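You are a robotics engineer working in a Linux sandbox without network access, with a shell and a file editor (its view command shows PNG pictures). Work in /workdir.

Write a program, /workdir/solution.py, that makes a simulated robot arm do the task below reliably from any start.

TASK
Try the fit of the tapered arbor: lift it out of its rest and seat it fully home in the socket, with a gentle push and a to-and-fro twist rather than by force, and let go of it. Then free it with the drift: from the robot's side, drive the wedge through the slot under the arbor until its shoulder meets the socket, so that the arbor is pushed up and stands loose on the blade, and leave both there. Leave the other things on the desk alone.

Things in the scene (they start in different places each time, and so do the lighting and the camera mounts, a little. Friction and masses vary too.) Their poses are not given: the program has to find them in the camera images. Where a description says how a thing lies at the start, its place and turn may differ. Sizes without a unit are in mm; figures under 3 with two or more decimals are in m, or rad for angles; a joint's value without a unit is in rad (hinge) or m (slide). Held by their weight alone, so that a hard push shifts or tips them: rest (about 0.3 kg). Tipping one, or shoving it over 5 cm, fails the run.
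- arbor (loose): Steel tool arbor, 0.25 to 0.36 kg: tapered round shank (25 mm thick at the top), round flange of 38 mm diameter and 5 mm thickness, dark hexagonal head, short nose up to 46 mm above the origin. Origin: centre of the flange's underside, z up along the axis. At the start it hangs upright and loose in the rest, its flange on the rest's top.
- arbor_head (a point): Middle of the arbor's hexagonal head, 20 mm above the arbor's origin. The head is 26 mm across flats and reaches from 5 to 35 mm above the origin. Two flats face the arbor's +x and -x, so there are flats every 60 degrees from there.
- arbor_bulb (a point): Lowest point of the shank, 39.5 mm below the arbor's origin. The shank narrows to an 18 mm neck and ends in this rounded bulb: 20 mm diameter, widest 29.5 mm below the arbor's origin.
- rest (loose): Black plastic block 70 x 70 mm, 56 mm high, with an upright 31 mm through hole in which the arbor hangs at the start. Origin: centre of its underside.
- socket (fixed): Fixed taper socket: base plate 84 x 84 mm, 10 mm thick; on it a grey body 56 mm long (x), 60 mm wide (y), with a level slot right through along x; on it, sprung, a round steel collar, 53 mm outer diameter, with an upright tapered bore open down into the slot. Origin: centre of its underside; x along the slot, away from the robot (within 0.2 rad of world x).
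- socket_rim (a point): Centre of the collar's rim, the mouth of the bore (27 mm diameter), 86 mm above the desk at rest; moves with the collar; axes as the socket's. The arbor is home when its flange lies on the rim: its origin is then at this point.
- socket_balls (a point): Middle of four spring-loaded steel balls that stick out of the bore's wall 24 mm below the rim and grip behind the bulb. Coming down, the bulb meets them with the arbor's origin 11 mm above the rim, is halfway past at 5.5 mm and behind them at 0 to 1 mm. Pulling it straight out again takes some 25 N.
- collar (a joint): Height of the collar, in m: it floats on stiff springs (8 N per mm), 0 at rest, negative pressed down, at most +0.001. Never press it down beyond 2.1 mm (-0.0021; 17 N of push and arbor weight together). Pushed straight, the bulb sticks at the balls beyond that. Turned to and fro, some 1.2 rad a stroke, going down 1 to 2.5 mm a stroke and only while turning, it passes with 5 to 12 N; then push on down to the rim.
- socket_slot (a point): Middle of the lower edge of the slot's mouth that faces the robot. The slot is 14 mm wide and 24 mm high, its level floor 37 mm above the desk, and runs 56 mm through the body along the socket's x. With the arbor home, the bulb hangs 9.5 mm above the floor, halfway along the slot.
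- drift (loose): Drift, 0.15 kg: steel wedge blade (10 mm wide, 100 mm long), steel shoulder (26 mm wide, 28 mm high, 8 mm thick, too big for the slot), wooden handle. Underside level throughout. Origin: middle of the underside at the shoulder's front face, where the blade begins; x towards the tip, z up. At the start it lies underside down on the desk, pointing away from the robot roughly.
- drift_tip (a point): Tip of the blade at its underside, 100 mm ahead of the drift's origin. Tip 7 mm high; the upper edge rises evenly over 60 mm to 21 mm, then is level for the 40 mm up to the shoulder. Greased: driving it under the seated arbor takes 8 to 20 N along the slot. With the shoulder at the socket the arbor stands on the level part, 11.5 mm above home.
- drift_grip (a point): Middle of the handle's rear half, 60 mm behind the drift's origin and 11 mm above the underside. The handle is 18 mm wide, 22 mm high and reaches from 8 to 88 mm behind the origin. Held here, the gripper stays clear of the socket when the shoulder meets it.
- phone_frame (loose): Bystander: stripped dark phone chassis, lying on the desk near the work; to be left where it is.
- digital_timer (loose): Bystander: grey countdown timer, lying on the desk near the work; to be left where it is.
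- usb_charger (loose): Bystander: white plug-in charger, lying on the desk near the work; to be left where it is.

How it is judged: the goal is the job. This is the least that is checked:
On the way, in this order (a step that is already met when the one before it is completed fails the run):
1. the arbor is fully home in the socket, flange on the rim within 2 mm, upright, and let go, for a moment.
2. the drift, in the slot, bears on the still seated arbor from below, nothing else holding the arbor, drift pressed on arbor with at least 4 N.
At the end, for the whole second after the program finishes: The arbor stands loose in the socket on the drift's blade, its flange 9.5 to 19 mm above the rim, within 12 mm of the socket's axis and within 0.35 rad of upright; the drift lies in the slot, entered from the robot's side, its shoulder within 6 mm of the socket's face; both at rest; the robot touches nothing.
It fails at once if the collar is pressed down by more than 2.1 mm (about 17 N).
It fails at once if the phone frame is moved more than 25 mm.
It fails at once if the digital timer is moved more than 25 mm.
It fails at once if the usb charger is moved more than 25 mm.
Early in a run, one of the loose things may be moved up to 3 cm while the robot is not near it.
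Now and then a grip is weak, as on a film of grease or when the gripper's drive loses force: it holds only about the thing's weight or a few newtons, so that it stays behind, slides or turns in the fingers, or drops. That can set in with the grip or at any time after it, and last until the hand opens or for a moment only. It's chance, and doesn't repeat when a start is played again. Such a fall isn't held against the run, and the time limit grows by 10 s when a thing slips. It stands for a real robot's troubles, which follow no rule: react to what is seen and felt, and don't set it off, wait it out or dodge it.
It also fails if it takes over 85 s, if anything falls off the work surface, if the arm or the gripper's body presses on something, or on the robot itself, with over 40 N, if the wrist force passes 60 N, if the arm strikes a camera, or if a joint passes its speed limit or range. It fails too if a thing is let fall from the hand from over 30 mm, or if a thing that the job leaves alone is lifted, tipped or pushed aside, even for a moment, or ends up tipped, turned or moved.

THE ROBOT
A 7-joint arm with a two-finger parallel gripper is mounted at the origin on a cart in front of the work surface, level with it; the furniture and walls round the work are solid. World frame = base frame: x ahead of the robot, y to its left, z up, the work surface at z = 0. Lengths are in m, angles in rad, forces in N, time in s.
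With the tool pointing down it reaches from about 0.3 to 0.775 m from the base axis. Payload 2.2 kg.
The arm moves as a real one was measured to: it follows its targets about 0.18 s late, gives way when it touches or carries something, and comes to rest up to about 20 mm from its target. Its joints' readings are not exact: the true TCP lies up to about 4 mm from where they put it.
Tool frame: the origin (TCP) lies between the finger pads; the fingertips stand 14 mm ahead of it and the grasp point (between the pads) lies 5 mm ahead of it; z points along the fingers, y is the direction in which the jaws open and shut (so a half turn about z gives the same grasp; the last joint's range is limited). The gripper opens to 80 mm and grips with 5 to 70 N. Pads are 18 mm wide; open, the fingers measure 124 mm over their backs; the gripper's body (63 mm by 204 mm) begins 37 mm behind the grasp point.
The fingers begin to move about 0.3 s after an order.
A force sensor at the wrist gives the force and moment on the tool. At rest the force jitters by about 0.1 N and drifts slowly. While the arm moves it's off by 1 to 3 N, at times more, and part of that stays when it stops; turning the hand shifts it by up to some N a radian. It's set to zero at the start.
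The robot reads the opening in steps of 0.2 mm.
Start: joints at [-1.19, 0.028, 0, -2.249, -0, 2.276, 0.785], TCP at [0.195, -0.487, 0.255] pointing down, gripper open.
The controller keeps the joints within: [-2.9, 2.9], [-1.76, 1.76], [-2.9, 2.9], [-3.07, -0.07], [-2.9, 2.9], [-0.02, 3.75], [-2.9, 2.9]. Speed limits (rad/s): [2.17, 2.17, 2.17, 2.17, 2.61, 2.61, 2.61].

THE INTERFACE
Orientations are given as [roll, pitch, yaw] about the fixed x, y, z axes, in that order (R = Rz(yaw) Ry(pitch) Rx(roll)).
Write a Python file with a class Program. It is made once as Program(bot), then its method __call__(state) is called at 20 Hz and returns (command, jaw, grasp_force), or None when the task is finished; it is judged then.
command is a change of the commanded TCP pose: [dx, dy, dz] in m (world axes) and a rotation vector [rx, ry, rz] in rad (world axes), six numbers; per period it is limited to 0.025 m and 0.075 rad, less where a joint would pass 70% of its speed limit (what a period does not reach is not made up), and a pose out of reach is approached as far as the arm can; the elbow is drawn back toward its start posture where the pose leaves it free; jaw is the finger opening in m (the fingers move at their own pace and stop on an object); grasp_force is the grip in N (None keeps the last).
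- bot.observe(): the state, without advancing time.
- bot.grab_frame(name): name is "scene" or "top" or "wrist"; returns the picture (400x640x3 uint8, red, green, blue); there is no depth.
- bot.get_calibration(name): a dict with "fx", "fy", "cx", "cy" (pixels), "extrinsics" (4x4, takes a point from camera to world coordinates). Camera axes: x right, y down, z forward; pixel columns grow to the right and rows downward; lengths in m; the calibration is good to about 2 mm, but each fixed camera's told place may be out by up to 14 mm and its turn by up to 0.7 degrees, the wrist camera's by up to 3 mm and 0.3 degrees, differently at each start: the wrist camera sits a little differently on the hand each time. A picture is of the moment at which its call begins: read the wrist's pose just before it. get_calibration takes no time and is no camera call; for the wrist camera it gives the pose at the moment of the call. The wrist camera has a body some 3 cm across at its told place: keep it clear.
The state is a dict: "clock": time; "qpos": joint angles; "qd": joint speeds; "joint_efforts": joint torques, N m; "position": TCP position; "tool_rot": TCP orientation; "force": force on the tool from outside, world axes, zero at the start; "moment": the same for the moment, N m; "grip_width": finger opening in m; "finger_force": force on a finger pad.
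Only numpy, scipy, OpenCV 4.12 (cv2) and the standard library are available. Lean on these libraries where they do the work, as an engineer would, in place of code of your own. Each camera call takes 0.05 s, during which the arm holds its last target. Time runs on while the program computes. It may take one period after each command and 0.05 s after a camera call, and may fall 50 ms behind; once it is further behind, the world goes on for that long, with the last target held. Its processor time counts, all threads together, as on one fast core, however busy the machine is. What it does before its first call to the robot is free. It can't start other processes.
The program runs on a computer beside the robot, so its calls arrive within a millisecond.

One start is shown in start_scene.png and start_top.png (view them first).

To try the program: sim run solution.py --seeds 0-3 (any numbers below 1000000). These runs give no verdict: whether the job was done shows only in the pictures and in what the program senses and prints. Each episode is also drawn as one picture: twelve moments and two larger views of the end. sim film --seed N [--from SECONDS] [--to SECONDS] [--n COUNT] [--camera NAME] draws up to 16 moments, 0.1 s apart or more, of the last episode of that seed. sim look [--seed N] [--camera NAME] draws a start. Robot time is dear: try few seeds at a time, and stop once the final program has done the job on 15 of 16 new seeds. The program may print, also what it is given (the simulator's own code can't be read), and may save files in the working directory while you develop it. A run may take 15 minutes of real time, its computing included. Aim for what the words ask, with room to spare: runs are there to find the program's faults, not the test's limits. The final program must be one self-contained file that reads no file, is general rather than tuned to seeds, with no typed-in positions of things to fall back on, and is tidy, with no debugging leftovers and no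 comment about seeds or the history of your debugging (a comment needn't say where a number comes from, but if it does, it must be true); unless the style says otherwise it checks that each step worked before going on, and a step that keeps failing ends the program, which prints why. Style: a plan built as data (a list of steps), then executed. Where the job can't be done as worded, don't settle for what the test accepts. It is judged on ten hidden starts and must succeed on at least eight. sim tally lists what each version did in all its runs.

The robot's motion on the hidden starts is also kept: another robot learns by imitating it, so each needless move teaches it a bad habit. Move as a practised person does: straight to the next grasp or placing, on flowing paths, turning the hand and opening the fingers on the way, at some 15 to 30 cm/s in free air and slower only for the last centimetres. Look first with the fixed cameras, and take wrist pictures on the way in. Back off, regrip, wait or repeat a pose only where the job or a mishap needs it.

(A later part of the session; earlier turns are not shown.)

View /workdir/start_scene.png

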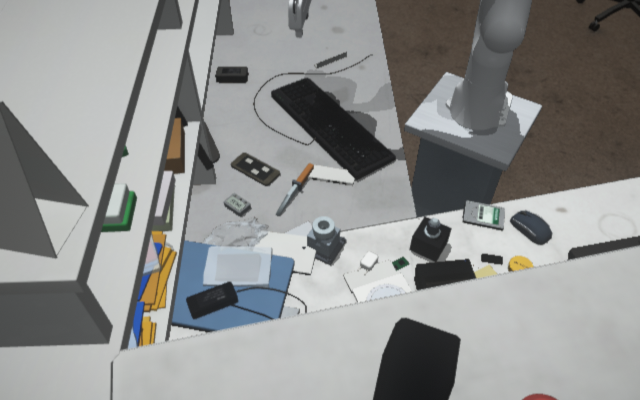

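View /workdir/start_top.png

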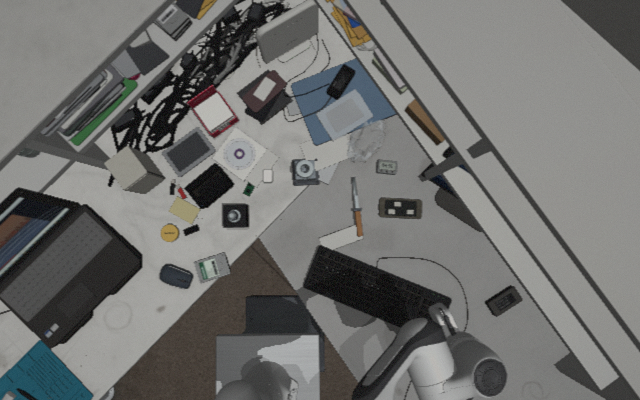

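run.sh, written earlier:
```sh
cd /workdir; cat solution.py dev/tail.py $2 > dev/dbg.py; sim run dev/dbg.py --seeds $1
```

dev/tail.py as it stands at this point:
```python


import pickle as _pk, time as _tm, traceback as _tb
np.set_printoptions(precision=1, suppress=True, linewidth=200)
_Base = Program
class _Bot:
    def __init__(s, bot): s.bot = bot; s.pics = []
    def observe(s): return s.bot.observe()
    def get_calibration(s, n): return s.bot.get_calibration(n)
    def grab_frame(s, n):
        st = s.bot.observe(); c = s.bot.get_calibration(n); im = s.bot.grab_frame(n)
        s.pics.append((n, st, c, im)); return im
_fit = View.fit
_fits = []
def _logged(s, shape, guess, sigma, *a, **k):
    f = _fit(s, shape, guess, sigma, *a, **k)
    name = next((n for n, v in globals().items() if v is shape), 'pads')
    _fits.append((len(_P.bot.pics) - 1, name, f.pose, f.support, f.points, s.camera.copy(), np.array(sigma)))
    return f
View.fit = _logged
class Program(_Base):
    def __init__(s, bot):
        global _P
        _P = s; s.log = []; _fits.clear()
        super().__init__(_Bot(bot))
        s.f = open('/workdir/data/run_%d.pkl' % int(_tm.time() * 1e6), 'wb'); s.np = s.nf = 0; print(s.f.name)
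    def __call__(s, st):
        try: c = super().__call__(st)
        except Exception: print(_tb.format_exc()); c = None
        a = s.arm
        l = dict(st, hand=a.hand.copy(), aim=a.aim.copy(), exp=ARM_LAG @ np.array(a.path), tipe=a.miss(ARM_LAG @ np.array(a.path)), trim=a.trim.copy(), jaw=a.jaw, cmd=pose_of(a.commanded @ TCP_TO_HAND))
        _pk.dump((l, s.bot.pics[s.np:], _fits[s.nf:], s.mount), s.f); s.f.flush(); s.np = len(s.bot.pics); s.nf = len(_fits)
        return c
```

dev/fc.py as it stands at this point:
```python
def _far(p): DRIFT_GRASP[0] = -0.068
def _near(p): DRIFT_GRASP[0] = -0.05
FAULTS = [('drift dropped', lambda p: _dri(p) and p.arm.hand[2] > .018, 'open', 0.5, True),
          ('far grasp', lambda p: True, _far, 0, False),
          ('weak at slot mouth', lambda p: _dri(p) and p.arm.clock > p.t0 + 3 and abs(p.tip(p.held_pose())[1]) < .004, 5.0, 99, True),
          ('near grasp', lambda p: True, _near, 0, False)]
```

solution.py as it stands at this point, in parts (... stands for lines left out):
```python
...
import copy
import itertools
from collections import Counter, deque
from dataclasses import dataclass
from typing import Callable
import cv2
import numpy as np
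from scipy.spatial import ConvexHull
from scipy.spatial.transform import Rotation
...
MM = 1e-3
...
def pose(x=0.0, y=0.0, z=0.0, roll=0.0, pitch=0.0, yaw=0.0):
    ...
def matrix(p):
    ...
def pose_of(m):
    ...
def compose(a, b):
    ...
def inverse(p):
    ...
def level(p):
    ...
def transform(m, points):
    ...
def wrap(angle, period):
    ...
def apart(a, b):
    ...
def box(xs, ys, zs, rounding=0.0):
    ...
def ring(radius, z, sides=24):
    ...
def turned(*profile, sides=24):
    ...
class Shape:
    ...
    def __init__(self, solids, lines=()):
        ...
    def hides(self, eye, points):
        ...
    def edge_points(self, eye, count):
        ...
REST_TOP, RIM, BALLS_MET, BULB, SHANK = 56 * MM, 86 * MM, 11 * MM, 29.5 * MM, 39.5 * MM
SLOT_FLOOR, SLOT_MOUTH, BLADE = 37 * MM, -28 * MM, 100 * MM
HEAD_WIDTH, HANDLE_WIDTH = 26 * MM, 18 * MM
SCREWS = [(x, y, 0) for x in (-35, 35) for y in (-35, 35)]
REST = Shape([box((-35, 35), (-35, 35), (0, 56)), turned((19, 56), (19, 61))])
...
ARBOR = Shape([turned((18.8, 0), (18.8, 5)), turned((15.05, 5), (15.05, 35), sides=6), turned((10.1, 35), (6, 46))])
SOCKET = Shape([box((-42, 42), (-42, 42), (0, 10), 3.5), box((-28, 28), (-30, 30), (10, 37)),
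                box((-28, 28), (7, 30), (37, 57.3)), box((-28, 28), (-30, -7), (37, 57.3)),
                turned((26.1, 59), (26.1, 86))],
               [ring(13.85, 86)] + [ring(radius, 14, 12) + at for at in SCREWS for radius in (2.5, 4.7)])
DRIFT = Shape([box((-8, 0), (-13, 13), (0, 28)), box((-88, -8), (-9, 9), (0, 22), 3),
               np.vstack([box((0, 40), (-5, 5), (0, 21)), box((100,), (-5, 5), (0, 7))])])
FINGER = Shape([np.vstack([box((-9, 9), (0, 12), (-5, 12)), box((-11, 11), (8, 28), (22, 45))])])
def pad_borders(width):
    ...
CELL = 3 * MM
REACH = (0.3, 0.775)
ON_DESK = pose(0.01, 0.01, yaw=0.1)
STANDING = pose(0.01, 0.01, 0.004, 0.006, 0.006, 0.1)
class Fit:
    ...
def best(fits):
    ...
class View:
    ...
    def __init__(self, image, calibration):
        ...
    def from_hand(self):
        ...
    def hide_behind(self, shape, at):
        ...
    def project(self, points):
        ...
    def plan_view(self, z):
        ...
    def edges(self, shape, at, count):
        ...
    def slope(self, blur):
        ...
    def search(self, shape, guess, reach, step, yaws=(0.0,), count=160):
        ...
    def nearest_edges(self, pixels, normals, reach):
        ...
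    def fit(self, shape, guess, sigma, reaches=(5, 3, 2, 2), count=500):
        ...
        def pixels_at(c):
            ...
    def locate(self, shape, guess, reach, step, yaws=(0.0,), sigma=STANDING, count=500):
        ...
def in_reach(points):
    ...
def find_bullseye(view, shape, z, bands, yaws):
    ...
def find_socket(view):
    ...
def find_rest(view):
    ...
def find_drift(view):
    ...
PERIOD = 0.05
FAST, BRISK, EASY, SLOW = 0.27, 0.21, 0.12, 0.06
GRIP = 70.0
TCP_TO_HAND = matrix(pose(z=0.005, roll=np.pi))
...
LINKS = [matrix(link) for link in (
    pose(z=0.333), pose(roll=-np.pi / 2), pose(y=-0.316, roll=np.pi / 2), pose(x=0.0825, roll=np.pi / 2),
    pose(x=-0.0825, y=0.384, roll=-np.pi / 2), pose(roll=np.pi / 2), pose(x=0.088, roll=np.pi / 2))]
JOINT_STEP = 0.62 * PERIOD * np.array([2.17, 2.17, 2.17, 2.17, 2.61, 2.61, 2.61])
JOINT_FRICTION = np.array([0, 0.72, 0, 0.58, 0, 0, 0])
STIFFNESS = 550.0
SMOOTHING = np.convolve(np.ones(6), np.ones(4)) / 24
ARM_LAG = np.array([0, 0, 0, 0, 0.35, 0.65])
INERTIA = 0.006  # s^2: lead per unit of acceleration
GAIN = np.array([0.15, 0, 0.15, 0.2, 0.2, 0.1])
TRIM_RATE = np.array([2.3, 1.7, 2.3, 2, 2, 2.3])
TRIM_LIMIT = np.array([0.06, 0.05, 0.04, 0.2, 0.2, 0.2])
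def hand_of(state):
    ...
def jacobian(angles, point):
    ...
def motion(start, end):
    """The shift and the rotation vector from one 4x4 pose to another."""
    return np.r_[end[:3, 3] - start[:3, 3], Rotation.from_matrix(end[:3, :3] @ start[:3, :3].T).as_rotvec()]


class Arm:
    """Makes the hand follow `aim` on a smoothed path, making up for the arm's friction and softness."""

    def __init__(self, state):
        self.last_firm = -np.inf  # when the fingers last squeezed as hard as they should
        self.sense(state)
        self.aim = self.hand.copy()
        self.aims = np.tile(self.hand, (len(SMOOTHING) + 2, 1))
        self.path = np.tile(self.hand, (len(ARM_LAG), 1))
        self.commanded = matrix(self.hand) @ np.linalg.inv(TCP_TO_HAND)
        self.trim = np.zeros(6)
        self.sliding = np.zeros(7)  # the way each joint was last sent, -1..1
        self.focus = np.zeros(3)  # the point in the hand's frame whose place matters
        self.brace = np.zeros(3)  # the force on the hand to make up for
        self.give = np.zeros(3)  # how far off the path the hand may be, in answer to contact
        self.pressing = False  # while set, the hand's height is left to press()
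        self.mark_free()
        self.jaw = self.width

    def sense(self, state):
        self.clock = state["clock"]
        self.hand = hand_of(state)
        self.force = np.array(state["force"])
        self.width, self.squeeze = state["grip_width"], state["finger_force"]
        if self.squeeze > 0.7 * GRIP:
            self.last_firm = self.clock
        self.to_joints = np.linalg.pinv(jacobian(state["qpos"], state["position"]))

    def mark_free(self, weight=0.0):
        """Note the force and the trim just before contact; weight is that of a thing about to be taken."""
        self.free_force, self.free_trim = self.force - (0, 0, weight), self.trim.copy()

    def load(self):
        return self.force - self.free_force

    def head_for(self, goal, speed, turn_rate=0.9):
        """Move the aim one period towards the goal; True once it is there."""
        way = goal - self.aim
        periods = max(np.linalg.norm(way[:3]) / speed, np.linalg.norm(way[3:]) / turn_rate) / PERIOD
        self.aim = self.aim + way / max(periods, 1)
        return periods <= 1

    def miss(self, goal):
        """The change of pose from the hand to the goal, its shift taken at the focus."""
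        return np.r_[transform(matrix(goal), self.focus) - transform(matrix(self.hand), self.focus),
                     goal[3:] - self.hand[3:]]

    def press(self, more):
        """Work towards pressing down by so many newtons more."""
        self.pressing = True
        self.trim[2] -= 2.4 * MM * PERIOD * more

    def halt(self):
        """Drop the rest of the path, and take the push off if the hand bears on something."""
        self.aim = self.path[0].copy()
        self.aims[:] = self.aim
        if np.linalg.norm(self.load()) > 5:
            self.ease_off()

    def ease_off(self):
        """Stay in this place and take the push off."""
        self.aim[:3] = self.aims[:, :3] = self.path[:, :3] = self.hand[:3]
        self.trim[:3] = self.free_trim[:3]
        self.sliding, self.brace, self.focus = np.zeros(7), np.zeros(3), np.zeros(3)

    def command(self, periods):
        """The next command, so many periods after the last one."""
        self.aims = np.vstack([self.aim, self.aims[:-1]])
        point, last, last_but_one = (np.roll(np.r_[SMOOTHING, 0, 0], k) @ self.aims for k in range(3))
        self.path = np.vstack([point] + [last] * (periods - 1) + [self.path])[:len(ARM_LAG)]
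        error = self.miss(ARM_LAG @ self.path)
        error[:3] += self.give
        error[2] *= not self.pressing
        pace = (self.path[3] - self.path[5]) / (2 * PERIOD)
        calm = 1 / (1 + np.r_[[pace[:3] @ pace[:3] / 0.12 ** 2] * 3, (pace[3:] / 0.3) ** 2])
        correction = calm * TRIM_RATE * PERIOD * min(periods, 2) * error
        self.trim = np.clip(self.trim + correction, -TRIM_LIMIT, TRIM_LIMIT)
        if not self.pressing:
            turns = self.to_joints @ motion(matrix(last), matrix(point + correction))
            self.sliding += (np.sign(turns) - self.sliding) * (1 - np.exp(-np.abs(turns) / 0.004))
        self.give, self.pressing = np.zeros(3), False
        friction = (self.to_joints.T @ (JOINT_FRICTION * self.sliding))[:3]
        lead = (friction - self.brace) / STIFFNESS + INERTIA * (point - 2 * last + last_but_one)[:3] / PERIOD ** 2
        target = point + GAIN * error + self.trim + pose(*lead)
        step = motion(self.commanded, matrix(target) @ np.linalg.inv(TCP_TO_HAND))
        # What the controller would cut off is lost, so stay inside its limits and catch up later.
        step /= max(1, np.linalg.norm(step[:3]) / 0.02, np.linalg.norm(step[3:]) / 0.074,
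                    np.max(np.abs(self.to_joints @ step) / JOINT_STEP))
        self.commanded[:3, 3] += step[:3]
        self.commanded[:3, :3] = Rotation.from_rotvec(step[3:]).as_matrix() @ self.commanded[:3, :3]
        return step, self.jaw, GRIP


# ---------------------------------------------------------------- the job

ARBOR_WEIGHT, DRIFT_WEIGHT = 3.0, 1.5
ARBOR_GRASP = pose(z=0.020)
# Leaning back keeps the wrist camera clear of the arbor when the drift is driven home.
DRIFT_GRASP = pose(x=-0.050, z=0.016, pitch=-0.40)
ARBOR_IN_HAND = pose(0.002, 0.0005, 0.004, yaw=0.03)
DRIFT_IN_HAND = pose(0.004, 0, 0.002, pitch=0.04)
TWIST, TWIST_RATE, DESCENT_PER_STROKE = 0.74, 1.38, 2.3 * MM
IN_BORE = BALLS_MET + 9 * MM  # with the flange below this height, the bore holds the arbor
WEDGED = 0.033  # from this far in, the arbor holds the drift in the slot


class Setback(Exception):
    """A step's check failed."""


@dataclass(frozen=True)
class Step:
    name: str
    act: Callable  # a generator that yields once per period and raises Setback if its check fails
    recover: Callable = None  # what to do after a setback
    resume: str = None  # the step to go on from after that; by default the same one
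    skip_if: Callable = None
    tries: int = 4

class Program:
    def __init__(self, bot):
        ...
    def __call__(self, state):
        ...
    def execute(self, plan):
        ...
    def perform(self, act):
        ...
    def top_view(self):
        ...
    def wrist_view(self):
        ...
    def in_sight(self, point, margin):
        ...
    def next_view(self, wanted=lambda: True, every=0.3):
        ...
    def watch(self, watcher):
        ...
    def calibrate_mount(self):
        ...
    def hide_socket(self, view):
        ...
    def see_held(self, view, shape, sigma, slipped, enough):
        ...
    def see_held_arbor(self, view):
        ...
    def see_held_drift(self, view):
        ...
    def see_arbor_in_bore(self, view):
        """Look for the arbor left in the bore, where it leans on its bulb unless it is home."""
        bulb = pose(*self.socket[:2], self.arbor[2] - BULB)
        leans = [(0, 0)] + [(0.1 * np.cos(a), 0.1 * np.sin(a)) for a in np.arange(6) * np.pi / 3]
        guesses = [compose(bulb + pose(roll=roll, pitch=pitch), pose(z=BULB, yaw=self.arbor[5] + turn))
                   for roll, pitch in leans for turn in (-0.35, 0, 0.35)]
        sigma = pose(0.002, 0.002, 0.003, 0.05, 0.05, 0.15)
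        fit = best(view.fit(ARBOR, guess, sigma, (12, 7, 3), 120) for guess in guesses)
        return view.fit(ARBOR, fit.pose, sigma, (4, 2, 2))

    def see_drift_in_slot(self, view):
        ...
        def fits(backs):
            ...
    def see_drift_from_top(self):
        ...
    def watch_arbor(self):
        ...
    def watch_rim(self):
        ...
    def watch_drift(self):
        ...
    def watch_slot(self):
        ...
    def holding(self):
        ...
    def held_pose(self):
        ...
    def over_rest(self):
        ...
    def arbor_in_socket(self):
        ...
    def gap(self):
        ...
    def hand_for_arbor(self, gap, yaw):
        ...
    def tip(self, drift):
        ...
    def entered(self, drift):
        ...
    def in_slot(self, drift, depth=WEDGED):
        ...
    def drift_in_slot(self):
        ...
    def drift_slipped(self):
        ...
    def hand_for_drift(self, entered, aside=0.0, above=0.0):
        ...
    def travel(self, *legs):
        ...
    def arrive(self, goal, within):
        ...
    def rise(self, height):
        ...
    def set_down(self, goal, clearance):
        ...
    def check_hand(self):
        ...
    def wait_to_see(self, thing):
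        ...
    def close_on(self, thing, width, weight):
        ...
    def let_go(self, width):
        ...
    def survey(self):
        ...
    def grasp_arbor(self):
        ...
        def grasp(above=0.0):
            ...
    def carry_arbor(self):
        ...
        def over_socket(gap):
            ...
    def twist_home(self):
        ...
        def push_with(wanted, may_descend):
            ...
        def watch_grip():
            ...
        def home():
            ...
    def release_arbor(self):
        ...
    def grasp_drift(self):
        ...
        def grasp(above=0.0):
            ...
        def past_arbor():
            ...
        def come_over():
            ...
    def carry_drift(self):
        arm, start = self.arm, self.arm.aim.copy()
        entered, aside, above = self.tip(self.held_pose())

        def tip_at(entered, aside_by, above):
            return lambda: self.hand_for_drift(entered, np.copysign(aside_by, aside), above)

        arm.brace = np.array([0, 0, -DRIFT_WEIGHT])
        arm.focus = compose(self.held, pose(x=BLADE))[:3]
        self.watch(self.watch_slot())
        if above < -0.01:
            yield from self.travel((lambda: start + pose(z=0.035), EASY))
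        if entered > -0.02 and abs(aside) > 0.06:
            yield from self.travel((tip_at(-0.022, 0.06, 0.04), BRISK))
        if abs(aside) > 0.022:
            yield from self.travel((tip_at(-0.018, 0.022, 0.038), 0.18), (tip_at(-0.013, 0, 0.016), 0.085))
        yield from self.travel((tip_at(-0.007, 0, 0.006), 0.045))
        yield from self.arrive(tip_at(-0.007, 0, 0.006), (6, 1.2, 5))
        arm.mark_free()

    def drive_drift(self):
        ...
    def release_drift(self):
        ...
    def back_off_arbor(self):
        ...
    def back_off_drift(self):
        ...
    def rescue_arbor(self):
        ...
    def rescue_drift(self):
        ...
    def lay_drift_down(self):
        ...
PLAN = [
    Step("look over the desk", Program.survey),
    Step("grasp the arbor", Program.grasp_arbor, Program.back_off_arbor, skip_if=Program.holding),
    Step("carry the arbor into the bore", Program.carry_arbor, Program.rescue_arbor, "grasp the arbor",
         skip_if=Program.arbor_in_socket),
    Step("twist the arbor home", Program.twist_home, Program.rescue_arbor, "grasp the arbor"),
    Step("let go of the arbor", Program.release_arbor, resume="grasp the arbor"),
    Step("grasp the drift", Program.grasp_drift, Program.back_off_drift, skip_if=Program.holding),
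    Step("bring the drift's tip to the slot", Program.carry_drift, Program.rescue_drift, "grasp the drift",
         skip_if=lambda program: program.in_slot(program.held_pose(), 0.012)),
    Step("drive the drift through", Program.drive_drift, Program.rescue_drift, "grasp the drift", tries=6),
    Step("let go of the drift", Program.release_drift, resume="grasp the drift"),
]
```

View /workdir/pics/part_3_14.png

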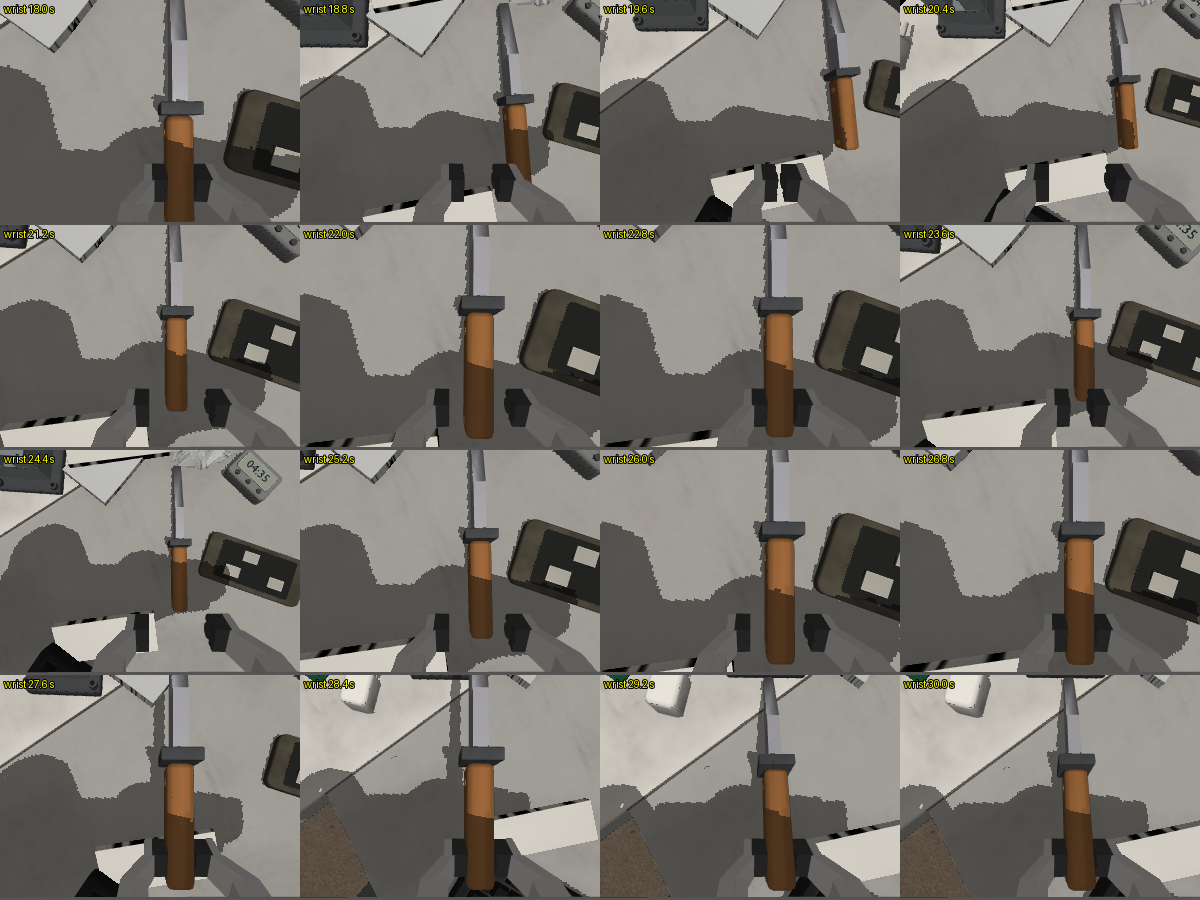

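```bash
cd /workdir && python3 - <<'E'
s=open('solution.py').read()
def rep(a,b,n=1):
    global s
    assert s.count(a)==n,(s.count(a),a)
    s=s.replace(a,b)
rep('''        if entered > -0.02 and abs(aside) > 0.06:
            yield from self.travel((tip_at(-0.022, 0.06, 0.04), BRISK))
''','''        if entered > -0.02 and abs(aside) > 0.01:
            yield from self.travel((tip_at(-0.022, min(abs(aside), 0.06), 0.04), BRISK))
''')
rep('''        sigma = pose(0.002, 0.002, 0.003, 0.05, 0.05, 0.15)
''','''        guesses += [pose(*self.socket[:2], self.socket[2] + RIM, yaw=self.arbor[5] + turn) for turn in turns]
        sigma = pose(0.002, 0.002, 0.003, 0.05, 0.05, 0.15)
''')
rep("for roll, pitch in leans for turn in (-0.35, 0, 0.35)]","for roll, pitch in leans for turn in turns]")
rep('''        bulb = pose(*self.socket[:2], self.arbor[2] - BULB)
''','''        bulb, turns = pose(*self.socket[:2], self.arbor[2] - BULB), (-0.35, 0, 0.35)
''')
rep("    tries: int = 4\n","    tries: int = 6\n")
i=s.index("PLAN = [")
s=s[:i]+'''PLAN = [
    Step("look over the desk", Program.survey, tries=3),
    Step("grasp the arbor", Program.grasp_arbor, Program.back_off_arbor, skip_if=Program.holding, tries=4),
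    Step("carry the arbor into the bore", Program.carry_arbor, Program.rescue_arbor, "grasp the arbor",
         skip_if=Program.arbor_in_socket),
    Step("twist the arbor home", Program.twist_home, Program.rescue_arbor, "grasp the arbor"),
    Step("let go of the arbor", Program.release_arbor, resume="grasp the arbor", tries=3),
    Step("grasp the drift", Program.grasp_drift, Program.back_off_drift, skip_if=Program.holding, tries=4),
    Step("bring the drift's tip to the slot", Program.carry_drift, Program.rescue_drift, "grasp the drift",
         skip_if=lambda program: program.in_slot(program.held_pose(), 0.012)),
    Step("drive the drift through", Program.drive_drift, Program.rescue_drift, "grasp the drift"),
    Step("let go of the drift", Program.release_drift, resume="grasp the drift", tries=3),
]
'''
open('solution.py','w').write(s)
s=open('dev/tail.py').read()
s=s.replace("        _pk.dump((l,","        if s.f.tell() < 60e6: _pk.dump((l,")
open('dev/tail.py','w').write(s)
E
cat > dev/fc.py <<'E'
def _far(p): DRIFT_GRASP[0] = -0.068
def _near(p): DRIFT_GRASP[0] = -0.05
FAULTS = [('far grasp', lambda p: True, _far, 0, False),
          ('weak at slot mouth', lambda p: _dri(p) and abs(p.tip(p.held_pose())[1]) < .004, 5.0, 99, True),
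          ('near grasp', lambda p: True, _near, 0, False),
          ('weak late in drive', lambda p: _dri(p) and p.in_slot(p.held_pose(), 0.052), 5.0, 99, True)]
E
sh dev/run.sh 15 "dev/fault.py dev/fc.py"
```

```text
seed 15: ran (40.09 s, 0.09 s of it while the program computed)
  peaks (forces smoothed over 0.04 s; joint_speed as a share of its limit): {'wrist_N': 18.09, 'joint_speed': 0.66}
  printed:
    /workdir/data/run_1799217817378075.pkl
      0.0 s  FAULT far grasp
      0.1 s  done: look over the desk
      5.0 s  done: grasp the arbor
      9.0 s  done: carry the arbor into the bore
     14.6 s  done: twist the arbor home
     15.0 s  done: let go of the arbor
     18.8 s  done: grasp the drift
     21.5 s  setback in 'bring the drift's tip to the slot': the drift slid or turned in the fingers
     21.8 s  FAULT weak at slot mouth
     26.0 s  FAULT near grasp
     27.9 s  done: grasp the drift
     31.2 s  done: bring the drift's tip to the slot
     33.5 s  FAULT weak late in drive
     33.6 s  setback in 'drive the drift through': the drift slid or turned in the fingers
     35.8 s  done: grasp the drift
     37.6 s  done: drive the drift through
     38.7 s  done: let go of the drift
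seed 15 drawn, picture: /workdir/pics/film_23_15.png
1 run
```

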